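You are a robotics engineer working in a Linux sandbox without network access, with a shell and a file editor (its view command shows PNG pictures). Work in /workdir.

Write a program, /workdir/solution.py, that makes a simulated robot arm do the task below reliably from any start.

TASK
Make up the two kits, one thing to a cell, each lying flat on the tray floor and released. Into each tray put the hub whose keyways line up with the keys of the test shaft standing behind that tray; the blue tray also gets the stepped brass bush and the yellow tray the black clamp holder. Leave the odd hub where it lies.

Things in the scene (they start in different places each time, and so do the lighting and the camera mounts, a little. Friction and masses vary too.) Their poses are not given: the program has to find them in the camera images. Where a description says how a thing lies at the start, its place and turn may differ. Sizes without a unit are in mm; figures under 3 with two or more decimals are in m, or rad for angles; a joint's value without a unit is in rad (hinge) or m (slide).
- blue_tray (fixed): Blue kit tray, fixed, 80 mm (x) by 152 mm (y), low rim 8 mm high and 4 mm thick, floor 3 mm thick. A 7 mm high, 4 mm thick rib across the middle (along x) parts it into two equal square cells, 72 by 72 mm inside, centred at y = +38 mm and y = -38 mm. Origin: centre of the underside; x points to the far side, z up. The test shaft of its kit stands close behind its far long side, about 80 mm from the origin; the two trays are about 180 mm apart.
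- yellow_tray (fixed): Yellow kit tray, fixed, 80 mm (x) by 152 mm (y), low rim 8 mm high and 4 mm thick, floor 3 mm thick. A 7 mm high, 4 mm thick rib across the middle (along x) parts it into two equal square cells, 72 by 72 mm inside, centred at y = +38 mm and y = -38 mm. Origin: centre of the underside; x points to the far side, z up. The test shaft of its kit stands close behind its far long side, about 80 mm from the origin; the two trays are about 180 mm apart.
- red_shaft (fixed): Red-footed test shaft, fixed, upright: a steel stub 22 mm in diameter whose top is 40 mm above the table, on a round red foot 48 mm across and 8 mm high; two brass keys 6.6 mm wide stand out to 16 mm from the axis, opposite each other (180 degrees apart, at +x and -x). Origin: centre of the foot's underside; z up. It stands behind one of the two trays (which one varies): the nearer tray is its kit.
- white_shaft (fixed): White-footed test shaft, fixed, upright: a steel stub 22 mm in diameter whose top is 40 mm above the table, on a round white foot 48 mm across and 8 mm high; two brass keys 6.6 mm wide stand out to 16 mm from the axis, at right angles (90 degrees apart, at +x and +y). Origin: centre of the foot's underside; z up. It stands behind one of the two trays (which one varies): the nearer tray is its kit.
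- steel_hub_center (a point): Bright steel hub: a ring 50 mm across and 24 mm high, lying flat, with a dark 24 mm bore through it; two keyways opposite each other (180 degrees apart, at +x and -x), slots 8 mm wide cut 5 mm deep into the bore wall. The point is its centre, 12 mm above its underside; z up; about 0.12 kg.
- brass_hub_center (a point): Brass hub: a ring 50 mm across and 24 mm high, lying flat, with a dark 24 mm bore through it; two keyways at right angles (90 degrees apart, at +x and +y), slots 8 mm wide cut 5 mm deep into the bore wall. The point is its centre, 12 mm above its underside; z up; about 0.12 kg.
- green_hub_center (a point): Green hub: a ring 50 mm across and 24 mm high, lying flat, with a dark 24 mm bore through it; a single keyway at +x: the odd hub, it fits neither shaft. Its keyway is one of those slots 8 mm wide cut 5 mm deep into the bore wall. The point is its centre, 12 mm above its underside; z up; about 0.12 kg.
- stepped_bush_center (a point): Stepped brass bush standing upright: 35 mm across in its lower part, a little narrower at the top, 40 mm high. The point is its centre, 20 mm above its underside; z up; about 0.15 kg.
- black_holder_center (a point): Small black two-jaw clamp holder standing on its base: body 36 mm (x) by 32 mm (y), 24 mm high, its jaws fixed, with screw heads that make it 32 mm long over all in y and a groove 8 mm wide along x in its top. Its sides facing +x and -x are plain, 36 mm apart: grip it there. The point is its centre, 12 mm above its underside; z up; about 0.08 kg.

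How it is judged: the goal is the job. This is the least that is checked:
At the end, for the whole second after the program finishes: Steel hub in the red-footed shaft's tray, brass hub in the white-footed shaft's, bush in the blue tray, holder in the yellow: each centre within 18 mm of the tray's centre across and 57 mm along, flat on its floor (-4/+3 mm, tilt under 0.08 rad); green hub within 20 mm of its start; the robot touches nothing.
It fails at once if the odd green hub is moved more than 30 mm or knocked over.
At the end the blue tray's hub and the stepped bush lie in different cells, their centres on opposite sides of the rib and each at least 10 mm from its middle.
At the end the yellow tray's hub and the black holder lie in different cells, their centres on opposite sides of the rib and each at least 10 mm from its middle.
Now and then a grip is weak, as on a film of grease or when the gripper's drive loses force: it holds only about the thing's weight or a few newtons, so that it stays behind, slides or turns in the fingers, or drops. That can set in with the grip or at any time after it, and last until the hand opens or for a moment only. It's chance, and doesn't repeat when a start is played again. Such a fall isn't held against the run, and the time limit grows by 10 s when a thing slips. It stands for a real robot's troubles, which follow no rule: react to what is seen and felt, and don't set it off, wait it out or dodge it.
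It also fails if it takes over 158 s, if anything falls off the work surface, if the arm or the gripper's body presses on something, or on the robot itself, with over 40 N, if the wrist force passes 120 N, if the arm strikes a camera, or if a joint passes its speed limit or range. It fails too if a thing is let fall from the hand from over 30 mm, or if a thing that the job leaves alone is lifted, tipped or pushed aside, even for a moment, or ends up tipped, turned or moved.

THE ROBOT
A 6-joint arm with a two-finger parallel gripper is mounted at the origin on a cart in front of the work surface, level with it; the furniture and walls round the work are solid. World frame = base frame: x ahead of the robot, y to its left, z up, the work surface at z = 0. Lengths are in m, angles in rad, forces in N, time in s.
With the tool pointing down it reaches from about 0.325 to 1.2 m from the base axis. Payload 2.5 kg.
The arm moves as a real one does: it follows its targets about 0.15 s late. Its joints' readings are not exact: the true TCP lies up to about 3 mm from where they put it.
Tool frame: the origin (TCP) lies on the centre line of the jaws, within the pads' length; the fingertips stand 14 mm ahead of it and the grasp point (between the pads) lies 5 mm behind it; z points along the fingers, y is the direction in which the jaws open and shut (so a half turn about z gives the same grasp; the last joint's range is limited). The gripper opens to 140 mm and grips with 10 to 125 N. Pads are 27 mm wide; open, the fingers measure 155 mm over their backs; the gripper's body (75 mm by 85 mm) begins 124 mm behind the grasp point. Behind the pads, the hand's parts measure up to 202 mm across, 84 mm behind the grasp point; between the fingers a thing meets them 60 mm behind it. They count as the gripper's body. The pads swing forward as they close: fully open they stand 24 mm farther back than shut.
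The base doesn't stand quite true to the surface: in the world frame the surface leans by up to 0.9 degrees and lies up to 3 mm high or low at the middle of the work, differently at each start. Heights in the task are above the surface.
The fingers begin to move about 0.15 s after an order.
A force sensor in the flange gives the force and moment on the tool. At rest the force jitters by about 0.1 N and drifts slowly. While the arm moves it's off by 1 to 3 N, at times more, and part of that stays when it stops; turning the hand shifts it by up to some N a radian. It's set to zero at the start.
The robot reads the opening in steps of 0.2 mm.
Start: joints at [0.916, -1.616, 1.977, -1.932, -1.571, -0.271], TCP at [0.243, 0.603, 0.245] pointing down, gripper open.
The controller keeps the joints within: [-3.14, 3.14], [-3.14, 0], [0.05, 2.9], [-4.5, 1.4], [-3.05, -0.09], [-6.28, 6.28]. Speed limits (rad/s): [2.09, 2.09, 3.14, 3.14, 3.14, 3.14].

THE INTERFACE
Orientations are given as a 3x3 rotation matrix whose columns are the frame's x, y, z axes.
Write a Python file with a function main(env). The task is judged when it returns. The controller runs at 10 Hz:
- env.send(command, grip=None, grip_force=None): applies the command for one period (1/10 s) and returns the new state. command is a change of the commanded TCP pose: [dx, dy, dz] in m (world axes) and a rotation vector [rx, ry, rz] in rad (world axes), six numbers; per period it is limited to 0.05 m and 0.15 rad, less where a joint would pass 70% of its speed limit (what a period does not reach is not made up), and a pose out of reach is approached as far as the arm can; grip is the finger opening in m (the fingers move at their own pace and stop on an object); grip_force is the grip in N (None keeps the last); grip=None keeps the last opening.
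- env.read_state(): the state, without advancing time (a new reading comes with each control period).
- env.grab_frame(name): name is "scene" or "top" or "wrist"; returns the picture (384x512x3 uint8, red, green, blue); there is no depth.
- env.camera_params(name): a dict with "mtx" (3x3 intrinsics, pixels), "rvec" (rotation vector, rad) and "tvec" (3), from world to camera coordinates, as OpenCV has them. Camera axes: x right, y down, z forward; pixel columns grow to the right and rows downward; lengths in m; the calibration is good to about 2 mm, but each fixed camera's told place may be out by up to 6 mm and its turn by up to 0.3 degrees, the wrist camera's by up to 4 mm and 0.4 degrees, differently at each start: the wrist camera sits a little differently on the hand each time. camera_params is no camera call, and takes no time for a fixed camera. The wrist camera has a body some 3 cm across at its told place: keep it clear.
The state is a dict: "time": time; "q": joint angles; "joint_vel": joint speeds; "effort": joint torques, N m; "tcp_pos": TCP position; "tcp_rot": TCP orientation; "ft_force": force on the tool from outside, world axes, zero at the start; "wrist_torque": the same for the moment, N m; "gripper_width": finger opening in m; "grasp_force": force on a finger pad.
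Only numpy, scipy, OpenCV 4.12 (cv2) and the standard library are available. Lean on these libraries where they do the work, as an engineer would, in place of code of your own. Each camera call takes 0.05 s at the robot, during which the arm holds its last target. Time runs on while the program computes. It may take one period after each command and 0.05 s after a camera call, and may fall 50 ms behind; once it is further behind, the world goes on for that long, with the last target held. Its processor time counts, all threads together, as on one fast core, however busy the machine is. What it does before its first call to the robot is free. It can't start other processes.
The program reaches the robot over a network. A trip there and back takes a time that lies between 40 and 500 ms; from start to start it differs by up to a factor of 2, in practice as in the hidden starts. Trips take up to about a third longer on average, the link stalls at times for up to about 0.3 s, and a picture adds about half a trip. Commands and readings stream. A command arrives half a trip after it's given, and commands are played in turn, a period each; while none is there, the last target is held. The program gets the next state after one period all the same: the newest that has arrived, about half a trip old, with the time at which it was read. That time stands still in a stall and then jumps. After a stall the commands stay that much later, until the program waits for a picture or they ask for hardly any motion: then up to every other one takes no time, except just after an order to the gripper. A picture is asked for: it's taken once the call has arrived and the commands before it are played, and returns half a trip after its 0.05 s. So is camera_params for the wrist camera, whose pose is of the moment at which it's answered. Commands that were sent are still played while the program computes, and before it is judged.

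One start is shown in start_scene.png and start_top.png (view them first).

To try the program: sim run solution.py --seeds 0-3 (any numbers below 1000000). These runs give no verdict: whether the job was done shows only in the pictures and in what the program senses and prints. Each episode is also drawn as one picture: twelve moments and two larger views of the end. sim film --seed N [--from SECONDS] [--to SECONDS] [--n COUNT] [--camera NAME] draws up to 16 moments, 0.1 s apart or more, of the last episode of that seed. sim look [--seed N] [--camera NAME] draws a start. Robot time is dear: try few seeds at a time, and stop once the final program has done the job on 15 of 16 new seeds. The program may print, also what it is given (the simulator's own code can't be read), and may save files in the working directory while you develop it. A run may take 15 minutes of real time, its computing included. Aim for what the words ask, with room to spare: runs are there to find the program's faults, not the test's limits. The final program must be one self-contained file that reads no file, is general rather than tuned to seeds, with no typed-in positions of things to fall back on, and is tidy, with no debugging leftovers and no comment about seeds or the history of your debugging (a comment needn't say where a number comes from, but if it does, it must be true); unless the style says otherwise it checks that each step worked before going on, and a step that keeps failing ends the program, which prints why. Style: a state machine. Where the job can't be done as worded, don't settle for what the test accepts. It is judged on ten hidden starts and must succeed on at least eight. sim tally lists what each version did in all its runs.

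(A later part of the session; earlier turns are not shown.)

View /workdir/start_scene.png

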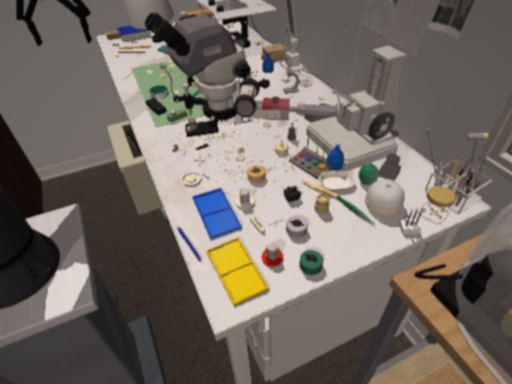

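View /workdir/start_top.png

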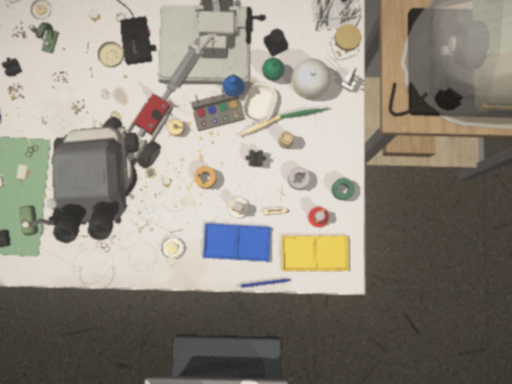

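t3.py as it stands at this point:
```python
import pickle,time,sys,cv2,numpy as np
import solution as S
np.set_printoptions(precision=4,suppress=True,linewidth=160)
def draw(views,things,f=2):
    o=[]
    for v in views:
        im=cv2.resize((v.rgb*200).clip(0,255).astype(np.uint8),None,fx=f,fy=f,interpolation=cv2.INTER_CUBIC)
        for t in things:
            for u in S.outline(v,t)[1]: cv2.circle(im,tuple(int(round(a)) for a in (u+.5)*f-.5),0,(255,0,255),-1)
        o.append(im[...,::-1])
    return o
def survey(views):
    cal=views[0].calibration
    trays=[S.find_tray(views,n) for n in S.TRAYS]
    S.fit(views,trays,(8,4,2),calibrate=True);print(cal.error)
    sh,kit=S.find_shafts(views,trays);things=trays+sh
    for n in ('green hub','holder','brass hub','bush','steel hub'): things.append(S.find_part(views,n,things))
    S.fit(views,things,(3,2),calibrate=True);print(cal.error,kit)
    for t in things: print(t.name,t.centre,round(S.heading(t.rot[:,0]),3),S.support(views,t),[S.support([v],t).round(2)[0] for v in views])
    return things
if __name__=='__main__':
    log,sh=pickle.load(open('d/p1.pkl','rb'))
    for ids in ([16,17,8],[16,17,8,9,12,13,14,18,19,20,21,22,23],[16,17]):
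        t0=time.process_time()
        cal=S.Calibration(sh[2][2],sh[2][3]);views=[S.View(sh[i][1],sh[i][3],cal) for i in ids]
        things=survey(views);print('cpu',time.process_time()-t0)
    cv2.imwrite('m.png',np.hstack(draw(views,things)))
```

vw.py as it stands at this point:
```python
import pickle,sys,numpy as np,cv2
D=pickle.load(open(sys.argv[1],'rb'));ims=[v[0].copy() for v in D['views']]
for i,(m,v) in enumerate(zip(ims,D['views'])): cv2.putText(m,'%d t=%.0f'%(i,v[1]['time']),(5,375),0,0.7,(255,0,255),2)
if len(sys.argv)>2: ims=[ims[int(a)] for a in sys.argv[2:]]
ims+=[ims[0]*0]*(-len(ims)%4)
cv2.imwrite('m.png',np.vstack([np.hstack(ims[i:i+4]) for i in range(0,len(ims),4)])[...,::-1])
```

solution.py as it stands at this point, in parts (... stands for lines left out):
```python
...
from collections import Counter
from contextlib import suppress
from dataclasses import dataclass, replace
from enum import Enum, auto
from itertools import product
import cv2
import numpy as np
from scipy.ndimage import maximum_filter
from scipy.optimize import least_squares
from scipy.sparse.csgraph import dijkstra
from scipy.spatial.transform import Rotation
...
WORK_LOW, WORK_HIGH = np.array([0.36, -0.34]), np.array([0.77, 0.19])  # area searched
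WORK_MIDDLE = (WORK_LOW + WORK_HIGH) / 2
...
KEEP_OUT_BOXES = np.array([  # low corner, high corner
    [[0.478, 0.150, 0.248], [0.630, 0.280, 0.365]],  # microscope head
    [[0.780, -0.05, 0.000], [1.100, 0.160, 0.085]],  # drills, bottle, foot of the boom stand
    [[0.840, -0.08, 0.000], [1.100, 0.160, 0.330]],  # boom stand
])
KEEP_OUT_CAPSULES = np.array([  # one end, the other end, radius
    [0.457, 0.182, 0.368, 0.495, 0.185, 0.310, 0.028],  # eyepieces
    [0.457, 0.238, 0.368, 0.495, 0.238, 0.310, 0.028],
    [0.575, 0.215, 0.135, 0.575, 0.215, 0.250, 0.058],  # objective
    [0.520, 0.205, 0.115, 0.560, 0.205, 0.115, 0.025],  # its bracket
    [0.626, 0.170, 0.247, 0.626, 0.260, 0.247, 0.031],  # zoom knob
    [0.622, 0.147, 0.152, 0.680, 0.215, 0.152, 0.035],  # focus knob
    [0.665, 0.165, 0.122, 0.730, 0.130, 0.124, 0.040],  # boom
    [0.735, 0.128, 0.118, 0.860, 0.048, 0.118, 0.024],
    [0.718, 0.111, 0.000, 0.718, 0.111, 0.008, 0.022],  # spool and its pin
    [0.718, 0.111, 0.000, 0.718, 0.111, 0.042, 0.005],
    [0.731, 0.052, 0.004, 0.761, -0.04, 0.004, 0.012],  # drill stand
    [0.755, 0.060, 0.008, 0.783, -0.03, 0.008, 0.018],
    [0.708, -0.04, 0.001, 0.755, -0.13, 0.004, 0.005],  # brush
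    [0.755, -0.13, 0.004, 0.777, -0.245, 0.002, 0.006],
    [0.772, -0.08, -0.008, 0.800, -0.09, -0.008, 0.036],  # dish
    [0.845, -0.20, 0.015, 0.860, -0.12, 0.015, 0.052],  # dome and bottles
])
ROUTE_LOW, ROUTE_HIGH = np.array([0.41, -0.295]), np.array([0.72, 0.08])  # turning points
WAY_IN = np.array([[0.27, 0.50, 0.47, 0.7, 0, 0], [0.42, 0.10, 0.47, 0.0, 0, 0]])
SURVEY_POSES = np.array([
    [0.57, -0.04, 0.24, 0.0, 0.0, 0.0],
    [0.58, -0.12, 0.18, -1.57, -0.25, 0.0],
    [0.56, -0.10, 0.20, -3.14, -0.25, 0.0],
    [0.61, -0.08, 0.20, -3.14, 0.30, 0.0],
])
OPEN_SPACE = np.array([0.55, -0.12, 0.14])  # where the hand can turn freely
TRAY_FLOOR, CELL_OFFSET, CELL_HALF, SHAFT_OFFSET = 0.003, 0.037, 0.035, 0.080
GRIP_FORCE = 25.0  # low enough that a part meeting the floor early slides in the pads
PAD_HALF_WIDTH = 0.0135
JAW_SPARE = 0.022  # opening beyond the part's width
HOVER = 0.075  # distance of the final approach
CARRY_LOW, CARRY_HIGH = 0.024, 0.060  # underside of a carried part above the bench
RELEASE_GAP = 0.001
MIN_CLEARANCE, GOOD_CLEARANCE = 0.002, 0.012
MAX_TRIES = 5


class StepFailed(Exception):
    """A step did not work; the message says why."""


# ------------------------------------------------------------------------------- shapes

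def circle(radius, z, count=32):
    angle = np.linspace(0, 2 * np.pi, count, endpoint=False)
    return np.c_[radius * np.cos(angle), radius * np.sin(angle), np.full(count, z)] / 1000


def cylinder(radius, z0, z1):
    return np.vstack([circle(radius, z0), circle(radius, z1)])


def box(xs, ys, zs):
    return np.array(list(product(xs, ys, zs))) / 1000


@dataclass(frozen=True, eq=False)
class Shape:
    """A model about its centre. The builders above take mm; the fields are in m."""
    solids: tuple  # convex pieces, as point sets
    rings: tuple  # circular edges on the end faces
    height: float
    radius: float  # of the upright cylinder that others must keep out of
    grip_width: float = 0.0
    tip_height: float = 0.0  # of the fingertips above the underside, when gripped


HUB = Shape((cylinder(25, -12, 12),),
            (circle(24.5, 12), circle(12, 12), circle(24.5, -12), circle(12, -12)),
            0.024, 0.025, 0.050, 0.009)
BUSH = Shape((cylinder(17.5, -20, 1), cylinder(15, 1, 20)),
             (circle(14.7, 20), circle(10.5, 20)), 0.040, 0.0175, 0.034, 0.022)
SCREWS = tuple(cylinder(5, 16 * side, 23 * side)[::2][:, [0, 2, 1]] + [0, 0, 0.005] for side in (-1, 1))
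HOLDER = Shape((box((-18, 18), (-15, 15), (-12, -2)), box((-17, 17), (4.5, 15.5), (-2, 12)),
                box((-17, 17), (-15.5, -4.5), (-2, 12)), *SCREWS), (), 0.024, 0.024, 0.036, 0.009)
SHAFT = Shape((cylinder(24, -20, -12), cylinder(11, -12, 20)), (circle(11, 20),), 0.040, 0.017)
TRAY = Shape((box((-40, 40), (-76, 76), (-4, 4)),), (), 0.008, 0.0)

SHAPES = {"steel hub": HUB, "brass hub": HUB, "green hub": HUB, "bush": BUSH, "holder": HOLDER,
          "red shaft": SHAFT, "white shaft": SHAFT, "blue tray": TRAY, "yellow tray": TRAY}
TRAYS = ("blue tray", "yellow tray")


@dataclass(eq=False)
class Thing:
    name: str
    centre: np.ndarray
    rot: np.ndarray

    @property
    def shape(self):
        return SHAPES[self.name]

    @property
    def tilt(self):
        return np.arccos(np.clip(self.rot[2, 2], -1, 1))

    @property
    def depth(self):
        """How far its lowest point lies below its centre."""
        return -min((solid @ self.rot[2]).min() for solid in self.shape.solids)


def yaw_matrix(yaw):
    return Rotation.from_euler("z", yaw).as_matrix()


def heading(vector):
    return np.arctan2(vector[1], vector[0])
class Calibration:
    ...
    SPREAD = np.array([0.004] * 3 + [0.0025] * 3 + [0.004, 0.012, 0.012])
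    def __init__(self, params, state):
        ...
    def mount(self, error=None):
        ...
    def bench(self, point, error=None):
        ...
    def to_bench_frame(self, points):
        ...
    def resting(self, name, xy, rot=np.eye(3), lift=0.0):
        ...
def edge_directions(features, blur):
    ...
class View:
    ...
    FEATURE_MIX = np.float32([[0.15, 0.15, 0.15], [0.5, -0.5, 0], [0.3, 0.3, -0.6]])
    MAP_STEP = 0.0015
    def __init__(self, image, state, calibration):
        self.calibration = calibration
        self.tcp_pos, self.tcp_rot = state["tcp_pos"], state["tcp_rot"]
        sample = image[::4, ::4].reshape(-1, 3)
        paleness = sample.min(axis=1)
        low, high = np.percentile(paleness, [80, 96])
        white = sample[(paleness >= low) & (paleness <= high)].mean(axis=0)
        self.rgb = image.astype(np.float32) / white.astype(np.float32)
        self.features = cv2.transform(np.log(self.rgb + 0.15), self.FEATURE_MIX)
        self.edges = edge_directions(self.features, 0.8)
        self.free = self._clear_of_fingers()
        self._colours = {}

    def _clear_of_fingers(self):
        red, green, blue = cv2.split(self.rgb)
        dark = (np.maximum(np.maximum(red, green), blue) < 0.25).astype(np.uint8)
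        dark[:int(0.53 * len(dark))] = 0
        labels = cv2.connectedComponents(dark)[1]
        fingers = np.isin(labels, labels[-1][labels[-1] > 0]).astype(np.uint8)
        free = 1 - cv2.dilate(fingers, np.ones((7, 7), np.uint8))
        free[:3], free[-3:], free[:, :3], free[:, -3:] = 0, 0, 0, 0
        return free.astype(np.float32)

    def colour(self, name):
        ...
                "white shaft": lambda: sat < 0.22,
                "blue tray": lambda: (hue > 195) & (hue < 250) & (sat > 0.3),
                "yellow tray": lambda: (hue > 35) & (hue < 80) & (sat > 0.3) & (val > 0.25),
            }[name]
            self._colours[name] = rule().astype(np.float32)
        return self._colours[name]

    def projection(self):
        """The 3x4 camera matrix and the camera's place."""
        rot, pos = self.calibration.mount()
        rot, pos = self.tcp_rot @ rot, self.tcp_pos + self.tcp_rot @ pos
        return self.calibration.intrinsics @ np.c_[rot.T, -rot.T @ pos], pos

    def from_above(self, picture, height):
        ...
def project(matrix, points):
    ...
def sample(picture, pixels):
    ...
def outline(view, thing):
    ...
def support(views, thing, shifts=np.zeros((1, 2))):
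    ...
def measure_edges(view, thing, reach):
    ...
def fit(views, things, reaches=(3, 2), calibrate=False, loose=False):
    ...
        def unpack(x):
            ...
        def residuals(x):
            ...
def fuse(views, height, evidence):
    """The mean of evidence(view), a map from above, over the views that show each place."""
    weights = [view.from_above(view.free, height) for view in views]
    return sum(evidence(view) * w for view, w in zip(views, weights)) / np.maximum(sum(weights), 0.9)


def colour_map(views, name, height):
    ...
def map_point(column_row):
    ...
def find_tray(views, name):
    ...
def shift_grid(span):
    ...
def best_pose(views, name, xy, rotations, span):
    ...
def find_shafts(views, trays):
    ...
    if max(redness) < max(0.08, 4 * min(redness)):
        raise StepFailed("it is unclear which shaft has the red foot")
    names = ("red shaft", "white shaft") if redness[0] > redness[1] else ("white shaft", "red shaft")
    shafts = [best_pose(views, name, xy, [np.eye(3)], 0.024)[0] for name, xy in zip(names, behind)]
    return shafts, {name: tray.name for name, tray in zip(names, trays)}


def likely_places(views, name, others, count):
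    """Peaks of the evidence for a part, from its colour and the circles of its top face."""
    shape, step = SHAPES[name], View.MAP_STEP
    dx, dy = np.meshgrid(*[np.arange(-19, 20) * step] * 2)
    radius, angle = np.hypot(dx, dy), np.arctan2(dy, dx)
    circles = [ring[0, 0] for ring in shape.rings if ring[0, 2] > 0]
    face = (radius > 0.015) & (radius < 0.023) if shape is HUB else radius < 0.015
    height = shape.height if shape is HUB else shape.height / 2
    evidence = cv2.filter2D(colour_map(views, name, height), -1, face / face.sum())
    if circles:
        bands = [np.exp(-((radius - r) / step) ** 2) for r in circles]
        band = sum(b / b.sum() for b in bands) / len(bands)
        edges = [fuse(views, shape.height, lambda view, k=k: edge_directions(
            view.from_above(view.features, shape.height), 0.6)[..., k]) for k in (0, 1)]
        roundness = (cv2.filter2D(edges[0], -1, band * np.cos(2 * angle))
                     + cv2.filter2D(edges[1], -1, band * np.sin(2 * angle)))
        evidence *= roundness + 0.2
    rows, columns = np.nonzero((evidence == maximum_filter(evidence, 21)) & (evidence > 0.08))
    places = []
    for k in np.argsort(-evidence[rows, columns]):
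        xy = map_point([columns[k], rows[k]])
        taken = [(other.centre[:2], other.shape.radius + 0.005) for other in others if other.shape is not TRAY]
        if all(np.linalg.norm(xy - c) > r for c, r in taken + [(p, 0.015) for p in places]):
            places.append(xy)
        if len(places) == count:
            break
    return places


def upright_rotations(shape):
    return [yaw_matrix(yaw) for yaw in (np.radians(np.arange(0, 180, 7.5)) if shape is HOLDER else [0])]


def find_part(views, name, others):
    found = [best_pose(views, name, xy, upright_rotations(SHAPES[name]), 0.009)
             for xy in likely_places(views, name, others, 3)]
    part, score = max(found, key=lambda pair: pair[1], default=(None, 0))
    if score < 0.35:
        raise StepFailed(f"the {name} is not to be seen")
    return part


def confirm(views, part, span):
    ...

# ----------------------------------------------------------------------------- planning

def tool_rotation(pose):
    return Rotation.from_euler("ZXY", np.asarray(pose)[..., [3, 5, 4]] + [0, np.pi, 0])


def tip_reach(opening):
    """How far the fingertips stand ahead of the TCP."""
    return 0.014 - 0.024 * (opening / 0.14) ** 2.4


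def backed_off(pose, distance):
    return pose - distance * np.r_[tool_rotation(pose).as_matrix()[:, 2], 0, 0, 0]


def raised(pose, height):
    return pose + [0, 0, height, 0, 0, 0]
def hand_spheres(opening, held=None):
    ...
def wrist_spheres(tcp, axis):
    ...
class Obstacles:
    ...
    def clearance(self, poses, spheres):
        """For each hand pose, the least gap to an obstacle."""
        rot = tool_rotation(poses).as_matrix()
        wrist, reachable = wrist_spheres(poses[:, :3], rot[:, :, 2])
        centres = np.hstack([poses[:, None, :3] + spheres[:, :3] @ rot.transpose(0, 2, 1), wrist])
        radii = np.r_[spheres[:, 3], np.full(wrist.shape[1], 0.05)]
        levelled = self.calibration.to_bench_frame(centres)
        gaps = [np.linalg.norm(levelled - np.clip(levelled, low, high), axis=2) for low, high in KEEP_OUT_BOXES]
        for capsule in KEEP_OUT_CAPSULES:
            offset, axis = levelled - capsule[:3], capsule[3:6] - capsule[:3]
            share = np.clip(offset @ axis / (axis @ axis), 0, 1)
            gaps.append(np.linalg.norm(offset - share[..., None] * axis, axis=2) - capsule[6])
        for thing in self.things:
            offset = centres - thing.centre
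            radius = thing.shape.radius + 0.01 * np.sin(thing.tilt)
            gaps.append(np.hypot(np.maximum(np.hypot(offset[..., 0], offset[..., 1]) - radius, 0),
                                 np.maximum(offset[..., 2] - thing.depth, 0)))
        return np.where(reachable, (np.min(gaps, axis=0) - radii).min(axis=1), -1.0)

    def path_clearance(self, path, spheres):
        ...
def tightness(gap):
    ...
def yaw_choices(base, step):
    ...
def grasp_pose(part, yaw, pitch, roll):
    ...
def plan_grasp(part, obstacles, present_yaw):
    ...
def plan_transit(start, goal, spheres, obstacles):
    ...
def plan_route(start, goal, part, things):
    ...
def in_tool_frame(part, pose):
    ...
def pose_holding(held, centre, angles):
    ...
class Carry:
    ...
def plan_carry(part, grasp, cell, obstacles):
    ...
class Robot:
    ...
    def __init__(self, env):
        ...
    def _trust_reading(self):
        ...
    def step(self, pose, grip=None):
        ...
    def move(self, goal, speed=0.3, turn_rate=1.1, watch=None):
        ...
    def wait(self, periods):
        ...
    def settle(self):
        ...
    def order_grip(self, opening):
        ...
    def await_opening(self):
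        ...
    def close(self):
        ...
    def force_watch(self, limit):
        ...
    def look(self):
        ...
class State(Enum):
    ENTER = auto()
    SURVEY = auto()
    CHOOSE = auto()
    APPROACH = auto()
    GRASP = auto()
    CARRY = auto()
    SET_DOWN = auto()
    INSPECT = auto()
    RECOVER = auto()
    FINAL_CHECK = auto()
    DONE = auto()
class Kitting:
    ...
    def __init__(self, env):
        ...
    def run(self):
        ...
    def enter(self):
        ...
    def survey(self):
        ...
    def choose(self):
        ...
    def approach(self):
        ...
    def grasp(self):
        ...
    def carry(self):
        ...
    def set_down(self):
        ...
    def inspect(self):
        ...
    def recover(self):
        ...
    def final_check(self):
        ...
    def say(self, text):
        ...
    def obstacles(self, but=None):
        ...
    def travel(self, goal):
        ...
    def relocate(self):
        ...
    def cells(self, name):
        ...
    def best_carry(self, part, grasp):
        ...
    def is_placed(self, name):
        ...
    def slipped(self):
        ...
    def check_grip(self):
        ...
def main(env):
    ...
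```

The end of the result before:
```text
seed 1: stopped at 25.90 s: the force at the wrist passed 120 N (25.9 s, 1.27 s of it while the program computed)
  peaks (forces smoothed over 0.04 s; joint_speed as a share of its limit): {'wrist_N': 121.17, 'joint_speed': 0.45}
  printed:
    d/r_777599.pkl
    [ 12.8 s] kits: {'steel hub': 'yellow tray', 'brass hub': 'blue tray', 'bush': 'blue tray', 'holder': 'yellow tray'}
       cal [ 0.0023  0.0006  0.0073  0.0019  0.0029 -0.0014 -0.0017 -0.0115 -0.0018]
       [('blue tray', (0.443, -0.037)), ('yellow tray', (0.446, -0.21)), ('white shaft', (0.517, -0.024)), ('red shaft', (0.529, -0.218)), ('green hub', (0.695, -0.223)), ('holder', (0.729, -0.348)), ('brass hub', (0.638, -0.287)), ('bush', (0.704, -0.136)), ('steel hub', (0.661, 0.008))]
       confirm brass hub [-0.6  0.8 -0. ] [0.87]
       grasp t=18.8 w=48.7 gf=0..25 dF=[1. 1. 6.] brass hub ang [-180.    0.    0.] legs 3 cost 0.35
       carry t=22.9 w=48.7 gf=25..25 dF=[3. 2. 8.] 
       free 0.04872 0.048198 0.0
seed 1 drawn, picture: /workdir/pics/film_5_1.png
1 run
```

```bash
cd /workdir; cat > off.py <<'E'
import pickle,sys,cv2,numpy as np,time
import solution as S
from t3 import draw
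def load(f,ids=range(4),err=True):
    D=pickle.load(open(f,'rb'));cal=S.Calibration.__new__(S.Calibration);cal.intrinsics,cal.told_rot,cal.told_pos=D['cal'];cal.error=D['views'][-1][2] if err else np.zeros(9)
    return [S.View(D['views'][i][0],D['views'][i][1],cal) for i in ids]
if __name__=='__main__':
    v=load(sys.argv[1])
    for xy in S.likely_places(v,'holder',[],6): print(xy,S.best_pose(v,'holder',xy,S.upright_rotations(S.HOLDER),.009)[1])
    rgb=np.dstack([S.fuse(v,.012,lambda w:w.from_above(w.rgb[...,k],.012)) for k in (2,1,0)])
    cv2.imwrite('m2.png',np.hstack([rgb*200]+[np.dstack([S.colour_map(v,n,.012)*255]*3) for n in('holder','bush','brass hub','steel hub')]))
E
python3 off.py d/r_777599.pkl; python3 vw.py d/r_777599.pkl 0 1 2 3
```

View /workdir/m2.png

View /workdir/m.png

```text
[ 0.3795 -0.34  ] 0.14814590226147498
[ 0.4125 -0.34  ] 0.2579036390178425
[ 0.726 -0.34 ] 0.4030079166810312
[ 0.615  -0.0565] 0.6131873704091716
[ 0.528 -0.34 ] 0.23613202374405484
[ 0.498 -0.34 ] 0.1883785986171045
[ WARN:0@0.803] global loadsave.cpp:1063 imwrite_ Unsupported depth image for selected encoder is fallbacked to CV_8U.
```

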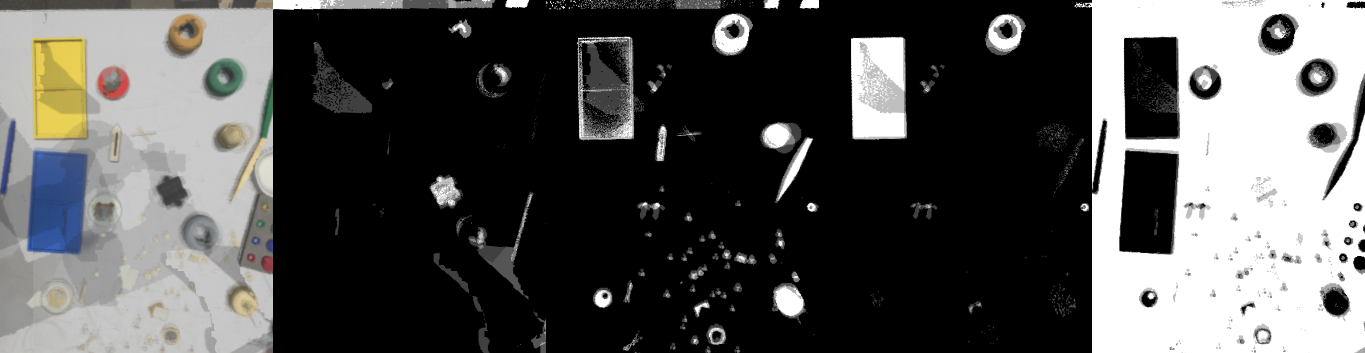

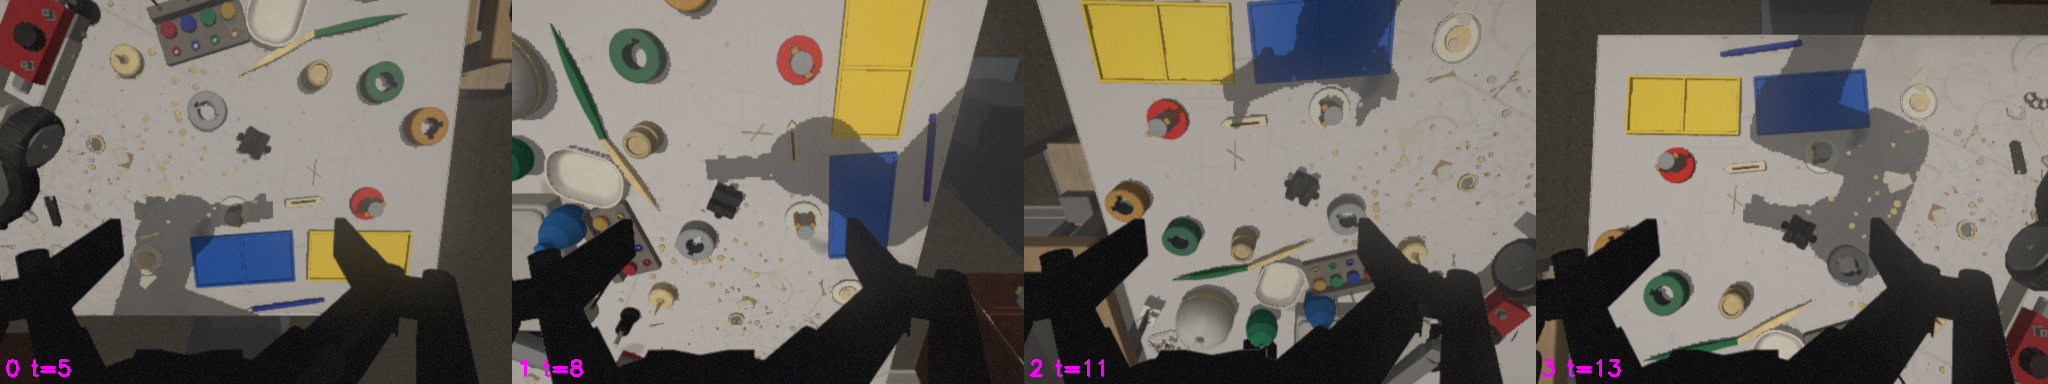

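```bash
cd /workdir; python3 - <<'E'
t=open('solution.py').read()
a=t.index("    def _clear_of_fingers");b=t.index("    def projection")
t=t[:a]+'''    def _clear_of_fingers(self, opening):
        """1 where the picture shows the scene, 0 on the fingers and at its border."""
        half, tip = opening / 2, tip_reach(opening)
        pad = [[x, half + y, tip - back] for x in (-PAD_HALF_WIDTH, PAD_HALF_WIDTH)
               for y in (0, 0.008) for back in (0, 0.065)]
        links = [[x, y, z] for x in (-0.018, 0.018) for y, z in (
            (half - 0.002, tip - 0.06), (half + 0.033, tip - 0.075), (half + 0.033, tip - 0.1),
            (0.07, -0.13), (0.0, -0.13))]
        rot, pos = self.calibration.mount()
        matrix = self.calibration.intrinsics @ np.c_[rot.T, -rot.T @ pos]
        covered = np.zeros(self.rgb.shape[:2], np.uint8)
        for piece, side in product((pad, links), (-1, 1)):
            pixels = project(matrix, np.array(piece) * [1, side, 1])
            cv2.fillConvexPoly(covered, cv2.convexHull(np.round(pixels).astype(np.int32)), 1)
        covered[[0, -1]], covered[:, [0, -1]], covered[int(0.9 * len(covered)):] = 1, 1, 1
        return 1 - cv2.dilate(covered, np.ones((11, 11), np.uint8)).astype(np.float32)

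    def colour(self, name):
        """1 where a pixel has a colour that the named thing may have."""
        hue, saturation, value = cv2.split(self.hsv)
        hues, chromas, values = COLOURS[name]
        chroma = saturation * value
        return (((hue - hues[0]) % 360 <= hues[1] - hues[0]) & (chroma >= chromas[0]) & (chroma < chromas[1])
                & (value >= values[0]) & (value < values[1])).astype(np.float32)

'''+t[b:]
t=t.replace("""self._clear_of_fingers()
        self._colours = {}""","""self._clear_of_fingers(state["gripper_width"])
        self.hsv = cv2.cvtColor(self.rgb, cv2.COLOR_RGB2HSV)""")
t=t.replace('''TRAYS = ("blue tray", "yellow tray")
''','''TRAYS = ("blue tray", "yellow tray")

# Ranges of hue (degrees), chroma and brightness, with the lit bench as white of brightness 1.
COLOURS = {"steel hub": ((0, 360), (0, 0.15), (0.25, 9)),
           "brass hub": ((20, 72), (0.14, 9), (0, 9)),
           "green hub": ((105, 185), (0.07, 9), (0, 9)),
           "bush": ((20, 75), (0.08, 0.5), (0, 9)),
           "holder": ((0, 360), (0, 0.1), (0, 0.52)),
           "red shaft": ((-20, 16), (0.15, 9), (0, 9)),
           "blue tray": ((195, 250), (0.13, 9), (0, 9)),
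           "yellow tray": ((35, 80), (0.16, 9), (0, 9))}
''')
a=t.index("def tip_reach");b=t.index("def backed_off");f=t[a:b];t=t[:a]+t[b:]
t=t.replace("def yaw_matrix",f+"def yaw_matrix")
t=t.replace('''    evidence = cv2.filter2D(colour_map(views, name, height), -1, face / face.sum())
''','''    surround = (radius > 0.026) & (shape is not HUB)
    evidence = cv2.filter2D(colour_map(views, name, height), -1,
                            face / face.sum() - 0.7 * surround / max(surround.sum(), 1))
''').replace("np.arange(-19, 20) * step","np.arange(-21, 22) * step").replace("likely_places(views, name, others, 3)]","likely_places(views, name, others, 4)]").replace("score < 0.35","score < 0.45")
open('solution.py','w').write(t)
E
cat > exp3.py <<'E'
Kitting.choose=lambda self: State.DONE
E
cat solution.py hook.py exp3.py > dev.py; sim run dev.py --seeds 11-18 | grep -v -e drawn -e peaks -e printed
cat > off2.py <<'E'
from off import *
import glob,os
fs=sorted(glob.glob('d/r_*.pkl'),key=os.path.getmtime)[int(sys.argv[1]) if len(sys.argv)>1 else 0:]
rows=[]
for f in fs:
    v=load(f,err=False);cal=v[0].calibration
    try:
        trays=[S.find_tray(v,n) for n in S.TRAYS];S.fit(v,trays,(8,4),calibrate=True);sh,kit=S.find_shafts(v,trays);T=trays+sh;o=''
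        for n in ('green hub','holder','brass hub','bush','steel hub'):
            sc=[S.best_pose(v,n,xy,S.upright_rotations(S.SHAPES[n]),.009)[1] for xy in S.likely_places(v,n,T,4)];k=int(np.argmax(sc))
            o+=' %s #%d %.2f/%.2f'%(n[:3],k,sc[k],max(sc[:k]+sc[k+1:]+[0]));T.append(S.find_part(v,n,T))
        S.fit(v,T,calibrate=True)
        h=T[5];o+=' h90 %.2f'%S.best_pose(v,'holder',h.centre[:2],[S.yaw_matrix(a)@h.rot for a in np.linspace(.6,2.5,14)],.006)[1]
        print(f,o,'sh',[float(S.support(v,s)[0].round(2)) for s in sh],(cal.error*1000).round(1))
    except S.StepFailed as e: print(f,e);T=[]
    im=draw(v[:1],T,1)[0].copy();cv2.drawContours(im,cv2.findContours(v[0].free.astype(np.uint8),1,1)[0],-1,(0,255,0));rows.append(im)
for i in (4,8):
    v=load('d/r_725429.pkl',[i]);im=draw(v,[],1)[0].copy();cv2.drawContours(im,cv2.findContours(v[0].free.astype(np.uint8),1,1)[0],-1,(0,255,0));rows.append(im)
rows+=[rows[0]*0]*(-len(rows)%4)
cv2.imwrite('m.png',np.vstack([np.hstack(rows[i:i+4]) for i in range(0,len(rows),4)]))
E
python3 off2.py
```

View /workdir/m.png

```text
seed 11: ran (15.85 s, 1.07 s of it while the program computed)
    d/r_870931.pkl
    [ 13.3 s] kits: {'steel hub': 'yellow tray', 'brass hub': 'blue tray', 'bush': 'blue tray', 'holder': 'yellow tray'}
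seed 12: ran (16.57 s, 1.12 s of it while the program computed)
    d/r_1032019.pkl
    [ 14.0 s] kits: {'steel hub': 'blue tray', 'brass hub': 'yellow tray', 'bush': 'blue tray', 'holder': 'yellow tray'}
seed 13: ran (16.86 s, 1.2 s of it while the program computed)
    d/r_648030.pkl
    [ 14.2 s] kits: {'steel hub': 'blue tray', 'brass hub': 'yellow tray', 'bush': 'blue tray', 'holder': 'yellow tray'}
seed 14: ran (14.89 s, 1.12 s of it while the program computed)
    d/r_652193.pkl
    [ 12.4 s] kits: {'steel hub': 'blue tray', 'brass hub': 'yellow tray', 'bush': 'blue tray', 'holder': 'yellow tray'}
seed 15: ran (15.52 s, 1.03 s of it while the program computed)
    d/r_723917.pkl
    [ 13.1 s] kits: {'steel hub': 'yellow tray', 'brass hub': 'blue tray', 'bush': 'blue tray', 'holder': 'yellow tray'}
seed 16: ran (15.87 s, 1.07 s of it while the program computed)
    d/r_813313.pkl
    [ 13.3 s] kits: {'steel hub': 'blue tray', 'brass hub': 'yellow tray', 'bush': 'blue tray', 'holder': 'yellow tray'}
seed 17: ran (16.48 s, 1.02 s of it while the program computed)
    d/r_679953.pkl
    [ 14.0 s] kits: {'steel hub': 'blue tray', 'brass hub': 'yellow tray', 'bush': 'blue tray', 'holder': 'yellow tray'}
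seed 18: ran (71.08 s, 3.15 s of it while the program computed)
    d/r_649332.pkl
    [ 13.9 s] SURVEY failed: the holder is not to be seen
    [ 27.6 s] SURVEY failed: the holder is not to be seen
    [ 41.3 s] SURVEY failed: the holder is not to be seen
    [ 55.1 s] SURVEY failed: the holder is not to be seen
    [ 69.0 s] SURVEY failed: the holder is not to be seen
    [ 69.0 s] giving up after 5 failures: the holder is not to be seen
8 run
d/r_725429.pkl  gre #0 0.85/0.18 hol #1 0.63/0.40 bra #0 0.87/0.37 bus #0 0.76/0.63 ste #0 0.71/0.45 h90 0.25 sh [0.76, 0.63] [ 3.1  3.3  6.8  2.  -1.1 -0.5  1.2  2.3  5.4]
d/r_777599.pkl  gre #0 0.87/0.07 hol #1 0.60/0.40 bra #0 0.87/0.20 bus #0 0.78/0.59 ste #0 0.73/0.37 h90 0.24 sh [0.56, 0.8] [  3.1   1.1   5.8   1.7   2.7  -1.3  -1.9 -11.9  -1.8]
d/r_652193.pkl  gre #0 0.79/0.12 hol #0 0.62/0.41 bra #0 0.90/0.22 bus #0 0.81/0.50 ste #0 0.67/0.35 h90 0.25 sh [0.83, 0.57] [ 1.4  2.   4.3  1.5 -0.9 -1.  -1.4  8.6 -4.4]
d/r_870931.pkl  gre #0 0.86/0.16 hol #0 0.67/0.42 bra #0 0.90/0.23 bus #0 0.81/0.56 ste #0 0.69/0.45 h90 0.26 sh [0.56, 0.87] [ 3.8 -4.6  2.9  2.6 -0.7 -3.4 -4.   7.4 -5.3]
d/r_1032019.pkl  gre #0 0.90/0.18 hol #0 0.73/0.42 bra #0 0.89/0.19 bus #0 0.84/0.62 ste #0 0.71/0.40 h90 0.28 sh [0.86, 0.58] [ 2.4  3.   2.9 -0.8 -0.  -0.7 -0.5  8.6 -4.3]
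d/r_648030.pkl  gre #0 0.89/0.10 hol #0 0.72/0.44 bra #0 0.86/0.38 bus #0 0.78/0.63 ste #1 0.60/0.42 h90 0.26 sh [0.84, 0.65] [-0.5 -3.3  2.6  0.1 -1.5 -0.1 -0.9 -5.5  7.2]
d/r_723917.pkl  gre #0 0.90/0.14 hol #0 0.69/0.41 bra #0 0.88/0.24 bus #0 0.78/0.59 ste #0 0.64/0.40 h90 0.30 sh [0.45, 0.84] [ 7.2  2.7  4.9 -0.9  3.3  0.2 -3.5  4.7 12.9]
d/r_813313.pkl  gre #0 0.88/0.16 hol #1 0.62/0.43 bra #0 0.87/0.38 bus #0 0.78/0.62 ste #0 0.72/0.41 h90 0.29 sh [0.85, 0.59] [ 4.7 -2.5  5.   1.6  1.2 -0.5  1.3  0.3 -5.3]
d/r_679953.pkl  gre #0 0.90/0.18 hol #0 0.70/0.43 bra #0 0.89/0.39 bus #0 0.82/0.61 ste #0 0.81/0.42 h90 0.27 sh [0.8, 0.53] [ 1.6 -2.7  1.3 -2.   1.2  0.2 -0.3  6.5  9.4]
d/r_649332.pkl the holder is not to be seen
```

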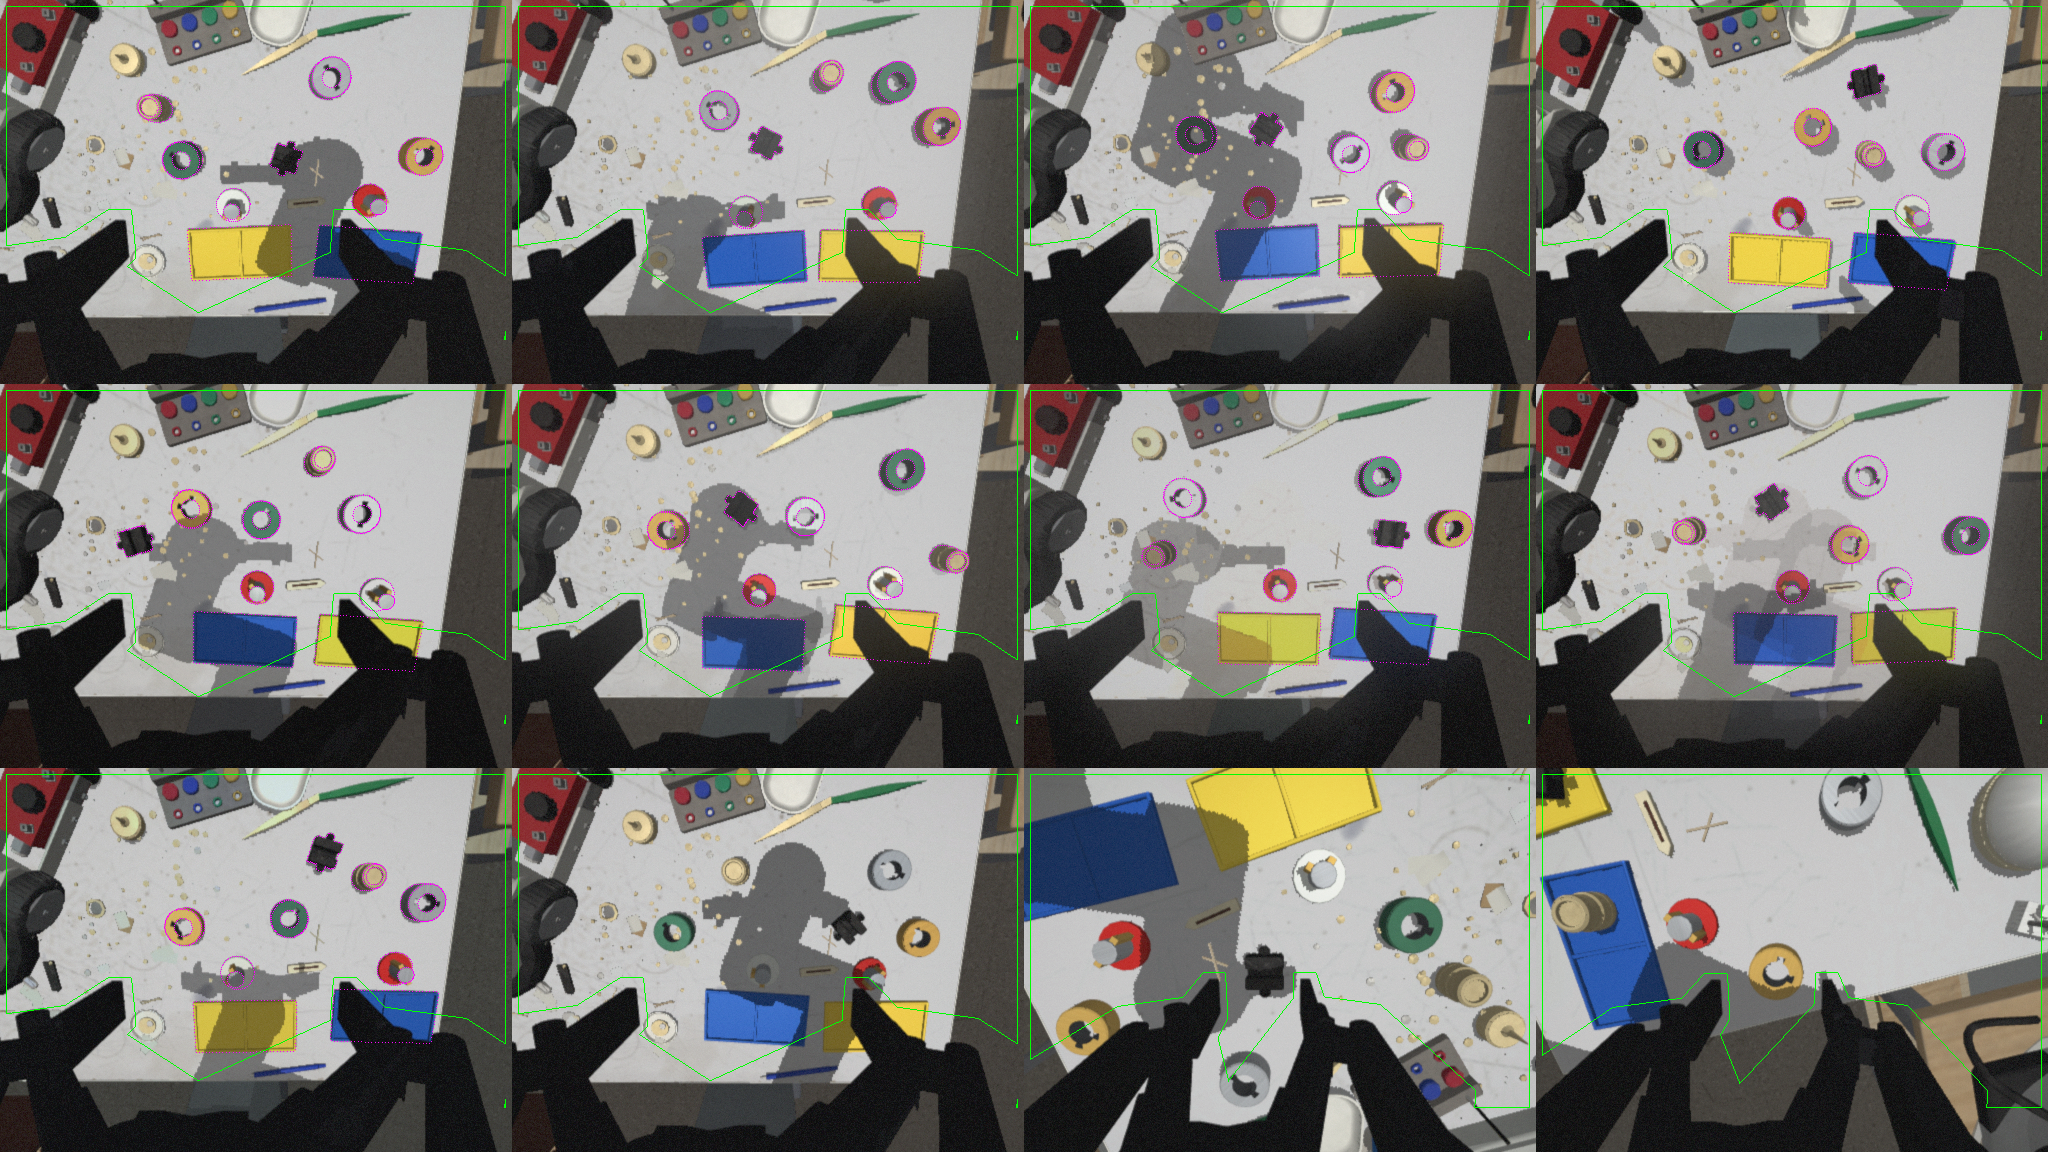

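```bash
cd /workdir; python3 - <<'E'
t=open('solution.py').read()
t=t.replace("""            (half - 0.002, tip - 0.06), (half + 0.033, tip - 0.075), (half + 0.033, tip - 0.1),
            (0.07, -0.13), (0.0, -0.13))]""","""            (half + 0.004, tip - 0.065), (half + 0.025, tip - 0.065), (half + 0.033, tip - 0.1),
            (0.07, -0.13), (0.022, -0.13))]""")
a=t.index("def likely_places");b=t.index("def upright_rot")
t=t[:a]+'''def likely_places(views, name, others, count):
    """Peaks of the evidence for a part: its colour, times its roundness or its darkness."""
    shape, step = SHAPES[name], View.MAP_STEP
    dx, dy = np.meshgrid(*[np.arange(-21, 22) * step] * 2)
    radius, angle = np.hypot(dx, dy), np.arctan2(dy, dx)
    face = (radius > 0.015) & (radius < 0.023) if shape is HUB else radius < 0.015
    height = shape.height if shape is HUB else shape.height / 2
    evidence = cv2.filter2D(colour_map(views, name, height), -1, face / face.sum())
    if shape is HOLDER:
        surround = (radius > 0.025) & (radius < 0.032)
        brightness = fuse(views, height, lambda view: view.from_above(view.features[..., 0], height))
        evidence *= 3 * cv2.filter2D(brightness, -1, surround / surround.sum() - face / face.sum())
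    else:
        bands = [np.exp(-((radius - ring[0, 0]) / step) ** 2) for ring in shape.rings if ring[0, 2] > 0]
        band = sum(b / b.sum() for b in bands) / len(bands)
        edges = fuse(views, shape.height,
                     lambda view: edge_directions(view.from_above(view.features, shape.height), 0.6))
        evidence *= (0.2 + cv2.filter2D(edges[..., 0], -1, band * np.cos(2 * angle))
                     + cv2.filter2D(edges[..., 1], -1, band * np.sin(2 * angle)))
    rows, columns = np.nonzero((evidence == maximum_filter(evidence, 25)) & (evidence > 0.08))
    places = map_point(np.c_[columns, rows][np.argsort(-evidence[rows, columns])])
    vacant = ((places > WORK_LOW + 0.02) & (places < WORK_HIGH - 0.02)).all(axis=1)
    vacant &= equipment_distance(np.c_[places, np.full(len(places), 0.01)]) > 0.005
    for other in others:
        vacant &= np.linalg.norm(places - other.centre[:2], axis=1) >= other.shape.radius
    return places[vacant][:count]


'''+t[b:]
t=t.replace('''    return sum(evidence(view) * w for view, w in zip(views, weights)) / np.maximum(sum(weights), 0.9)''','''    total = sum(evidence(view).T * weight.T for view, weight in zip(views, weights))
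    return (total / np.maximum(sum(weights).T, 0.9)).T''')
a=t.index("        levelled = self.cal");b=t.index("        for thing in self.things:\n            offset")
t=t[:a]+"        gaps = [equipment_distance(self.calibration.to_bench_frame(centres))]\n"+t[b:]
t=t.replace('''class StepFailed(Exception):
    """A step did not work; the message says why."""
''','''class StepFailed(Exception):
    """A step did not work; the message says why."""


def equipment_distance(points):
    """How far points in the bench's frame are from the keep-out envelopes."""
    gaps = [np.linalg.norm(points - np.clip(points, low, high), axis=-1) for low, high in KEEP_OUT_BOXES]
    for capsule in KEEP_OUT_CAPSULES:
        offset, axis = points - capsule[:3], capsule[3:6] - capsule[:3]
        share = np.clip(offset @ axis / (axis @ axis), 0, 1)
        gaps.append(np.linalg.norm(offset - share[..., None] * axis, axis=-1) - capsule[6])
    return np.min(gaps, axis=0)
''')
open('solution.py','w').write(t)
t=open('off2.py').read()
t=t.replace("""sc=[S.best_pose(v,n,xy,S.upright_rotations(S.SHAPES[n]),.009)[1] for xy in S.likely_places(v,n,T,4)];k=int(np.argmax(sc))""","""pl=S.likely_places(v,n,T,4);sc=[S.best_pose(v,n,xy,S.upright_rotations(S.SHAPES[n]),.009)[1] for xy in pl];k=int(np.argmax(sc))
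            if n=='bush' and len(sc)>1: o+=str(pl[np.argsort(sc)[-2]].round(2))""")
open('off2.py','w').write(t)
E
python3 off2.py
```

View /workdir/m.png

```text
d/r_725429.pkl  gre #0 0.85/0.09 hol #0 0.63/0.37 bra #0 0.87/0.22[0.45 0.1 ] bus #0 0.77/0.36 ste #0 0.70/0.44 h90 0.25 sh [0.76, 0.63] [ 2.8  3.3  7.   2.1 -1.2 -0.5  1.2  2.2  5.2]
d/r_777599.pkl  gre #0 0.87/0.00 hol #0 0.60/0.40 bra #0 0.87/0.20[0.45 0.1 ] bus #0 0.79/0.28 ste #0 0.73/0.34 h90 0.24 sh [0.56, 0.8] [  2.7   1.    6.2   1.7   2.7  -1.4  -1.7 -11.4  -1.7]
d/r_652193.pkl  gre #0 0.79/0.10 hol #0 0.62/0.32 bra #0 0.90/0.21[0.45 0.1 ] bus #0 0.81/0.24 ste #0 0.67/0.35 h90 0.25 sh [0.83, 0.57] [ 0.7  1.7  4.9  1.7 -0.8 -1.1 -1.4  8.4 -4. ]
d/r_870931.pkl  gre #0 0.86/0.00 hol #0 0.68/0.33 bra #0 0.90/0.21[0.46 0.1 ] bus #0 0.82/0.30 ste #0 0.69/0.45 h90 0.26 sh [0.56, 0.87] [ 3.5 -4.6  2.6  2.7 -0.7 -3.4 -4.   7.8 -5.5]
d/r_1032019.pkl  gre #0 0.90/0.00 hol #0 0.73/0.39 bra #0 0.89/0.24[0.45 0.1 ] bus #0 0.84/0.31 ste #0 0.70/0.39 h90 0.26 sh [0.86, 0.58] [ 2.   2.9  3.  -0.7  0.1 -0.6 -0.5  8.9 -4.3]
d/r_648030.pkl  gre #0 0.89/0.00 hol #0 0.72/0.41 bra #0 0.86/0.20[0.45 0.1 ] bus #0 0.78/0.35 ste #1 0.60/0.42 h90 0.26 sh [0.84, 0.65] [-1.5 -3.6  2.8  0.5 -1.4 -0.1 -1.1 -6.1  6.7]
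d/r_723917.pkl  gre #0 0.89/0.00 hol #0 0.69/0.42 bra #0 0.88/0.24[0.45 0.1 ] bus #0 0.77/0.31 ste #0 0.64/0.38 h90 0.30 sh [0.44, 0.84] [ 6.3  2.6  4.8 -0.5  3.3 -0.  -3.7  4.7 11.7]
d/r_813313.pkl  gre #0 0.88/0.00 hol #0 0.62/0.39 bra #0 0.87/0.21[0.45 0.1 ] bus #0 0.77/0.34 ste #0 0.72/0.41 h90 0.28 sh [0.85, 0.59] [ 4.  -2.6  4.7  1.9  1.2 -0.5  1.3  0.9 -5.9]
d/r_679953.pkl  gre #0 0.90/0.00 hol #0 0.70/0.37 bra #0 0.89/0.24[0.45 0.1 ] bus #0 0.82/0.34 ste #0 0.81/0.41 h90 0.27 sh [0.8, 0.52] [ 1.5 -2.7  1.6 -2.   1.1  0.3 -0.3  6.4  9.3]
d/r_649332.pkl  gre #0 0.87/0.10 hol #0 0.64/0.33 bra #0 0.87/0.21[0.45 0.1 ] bus #0 0.78/0.37 ste #0 0.72/0.44 h90 0.24 sh [0.55, 0.79] [ 2.  -0.6  2.7  2.5 -0.2  0.1  0.3 14.  -0.1]
```

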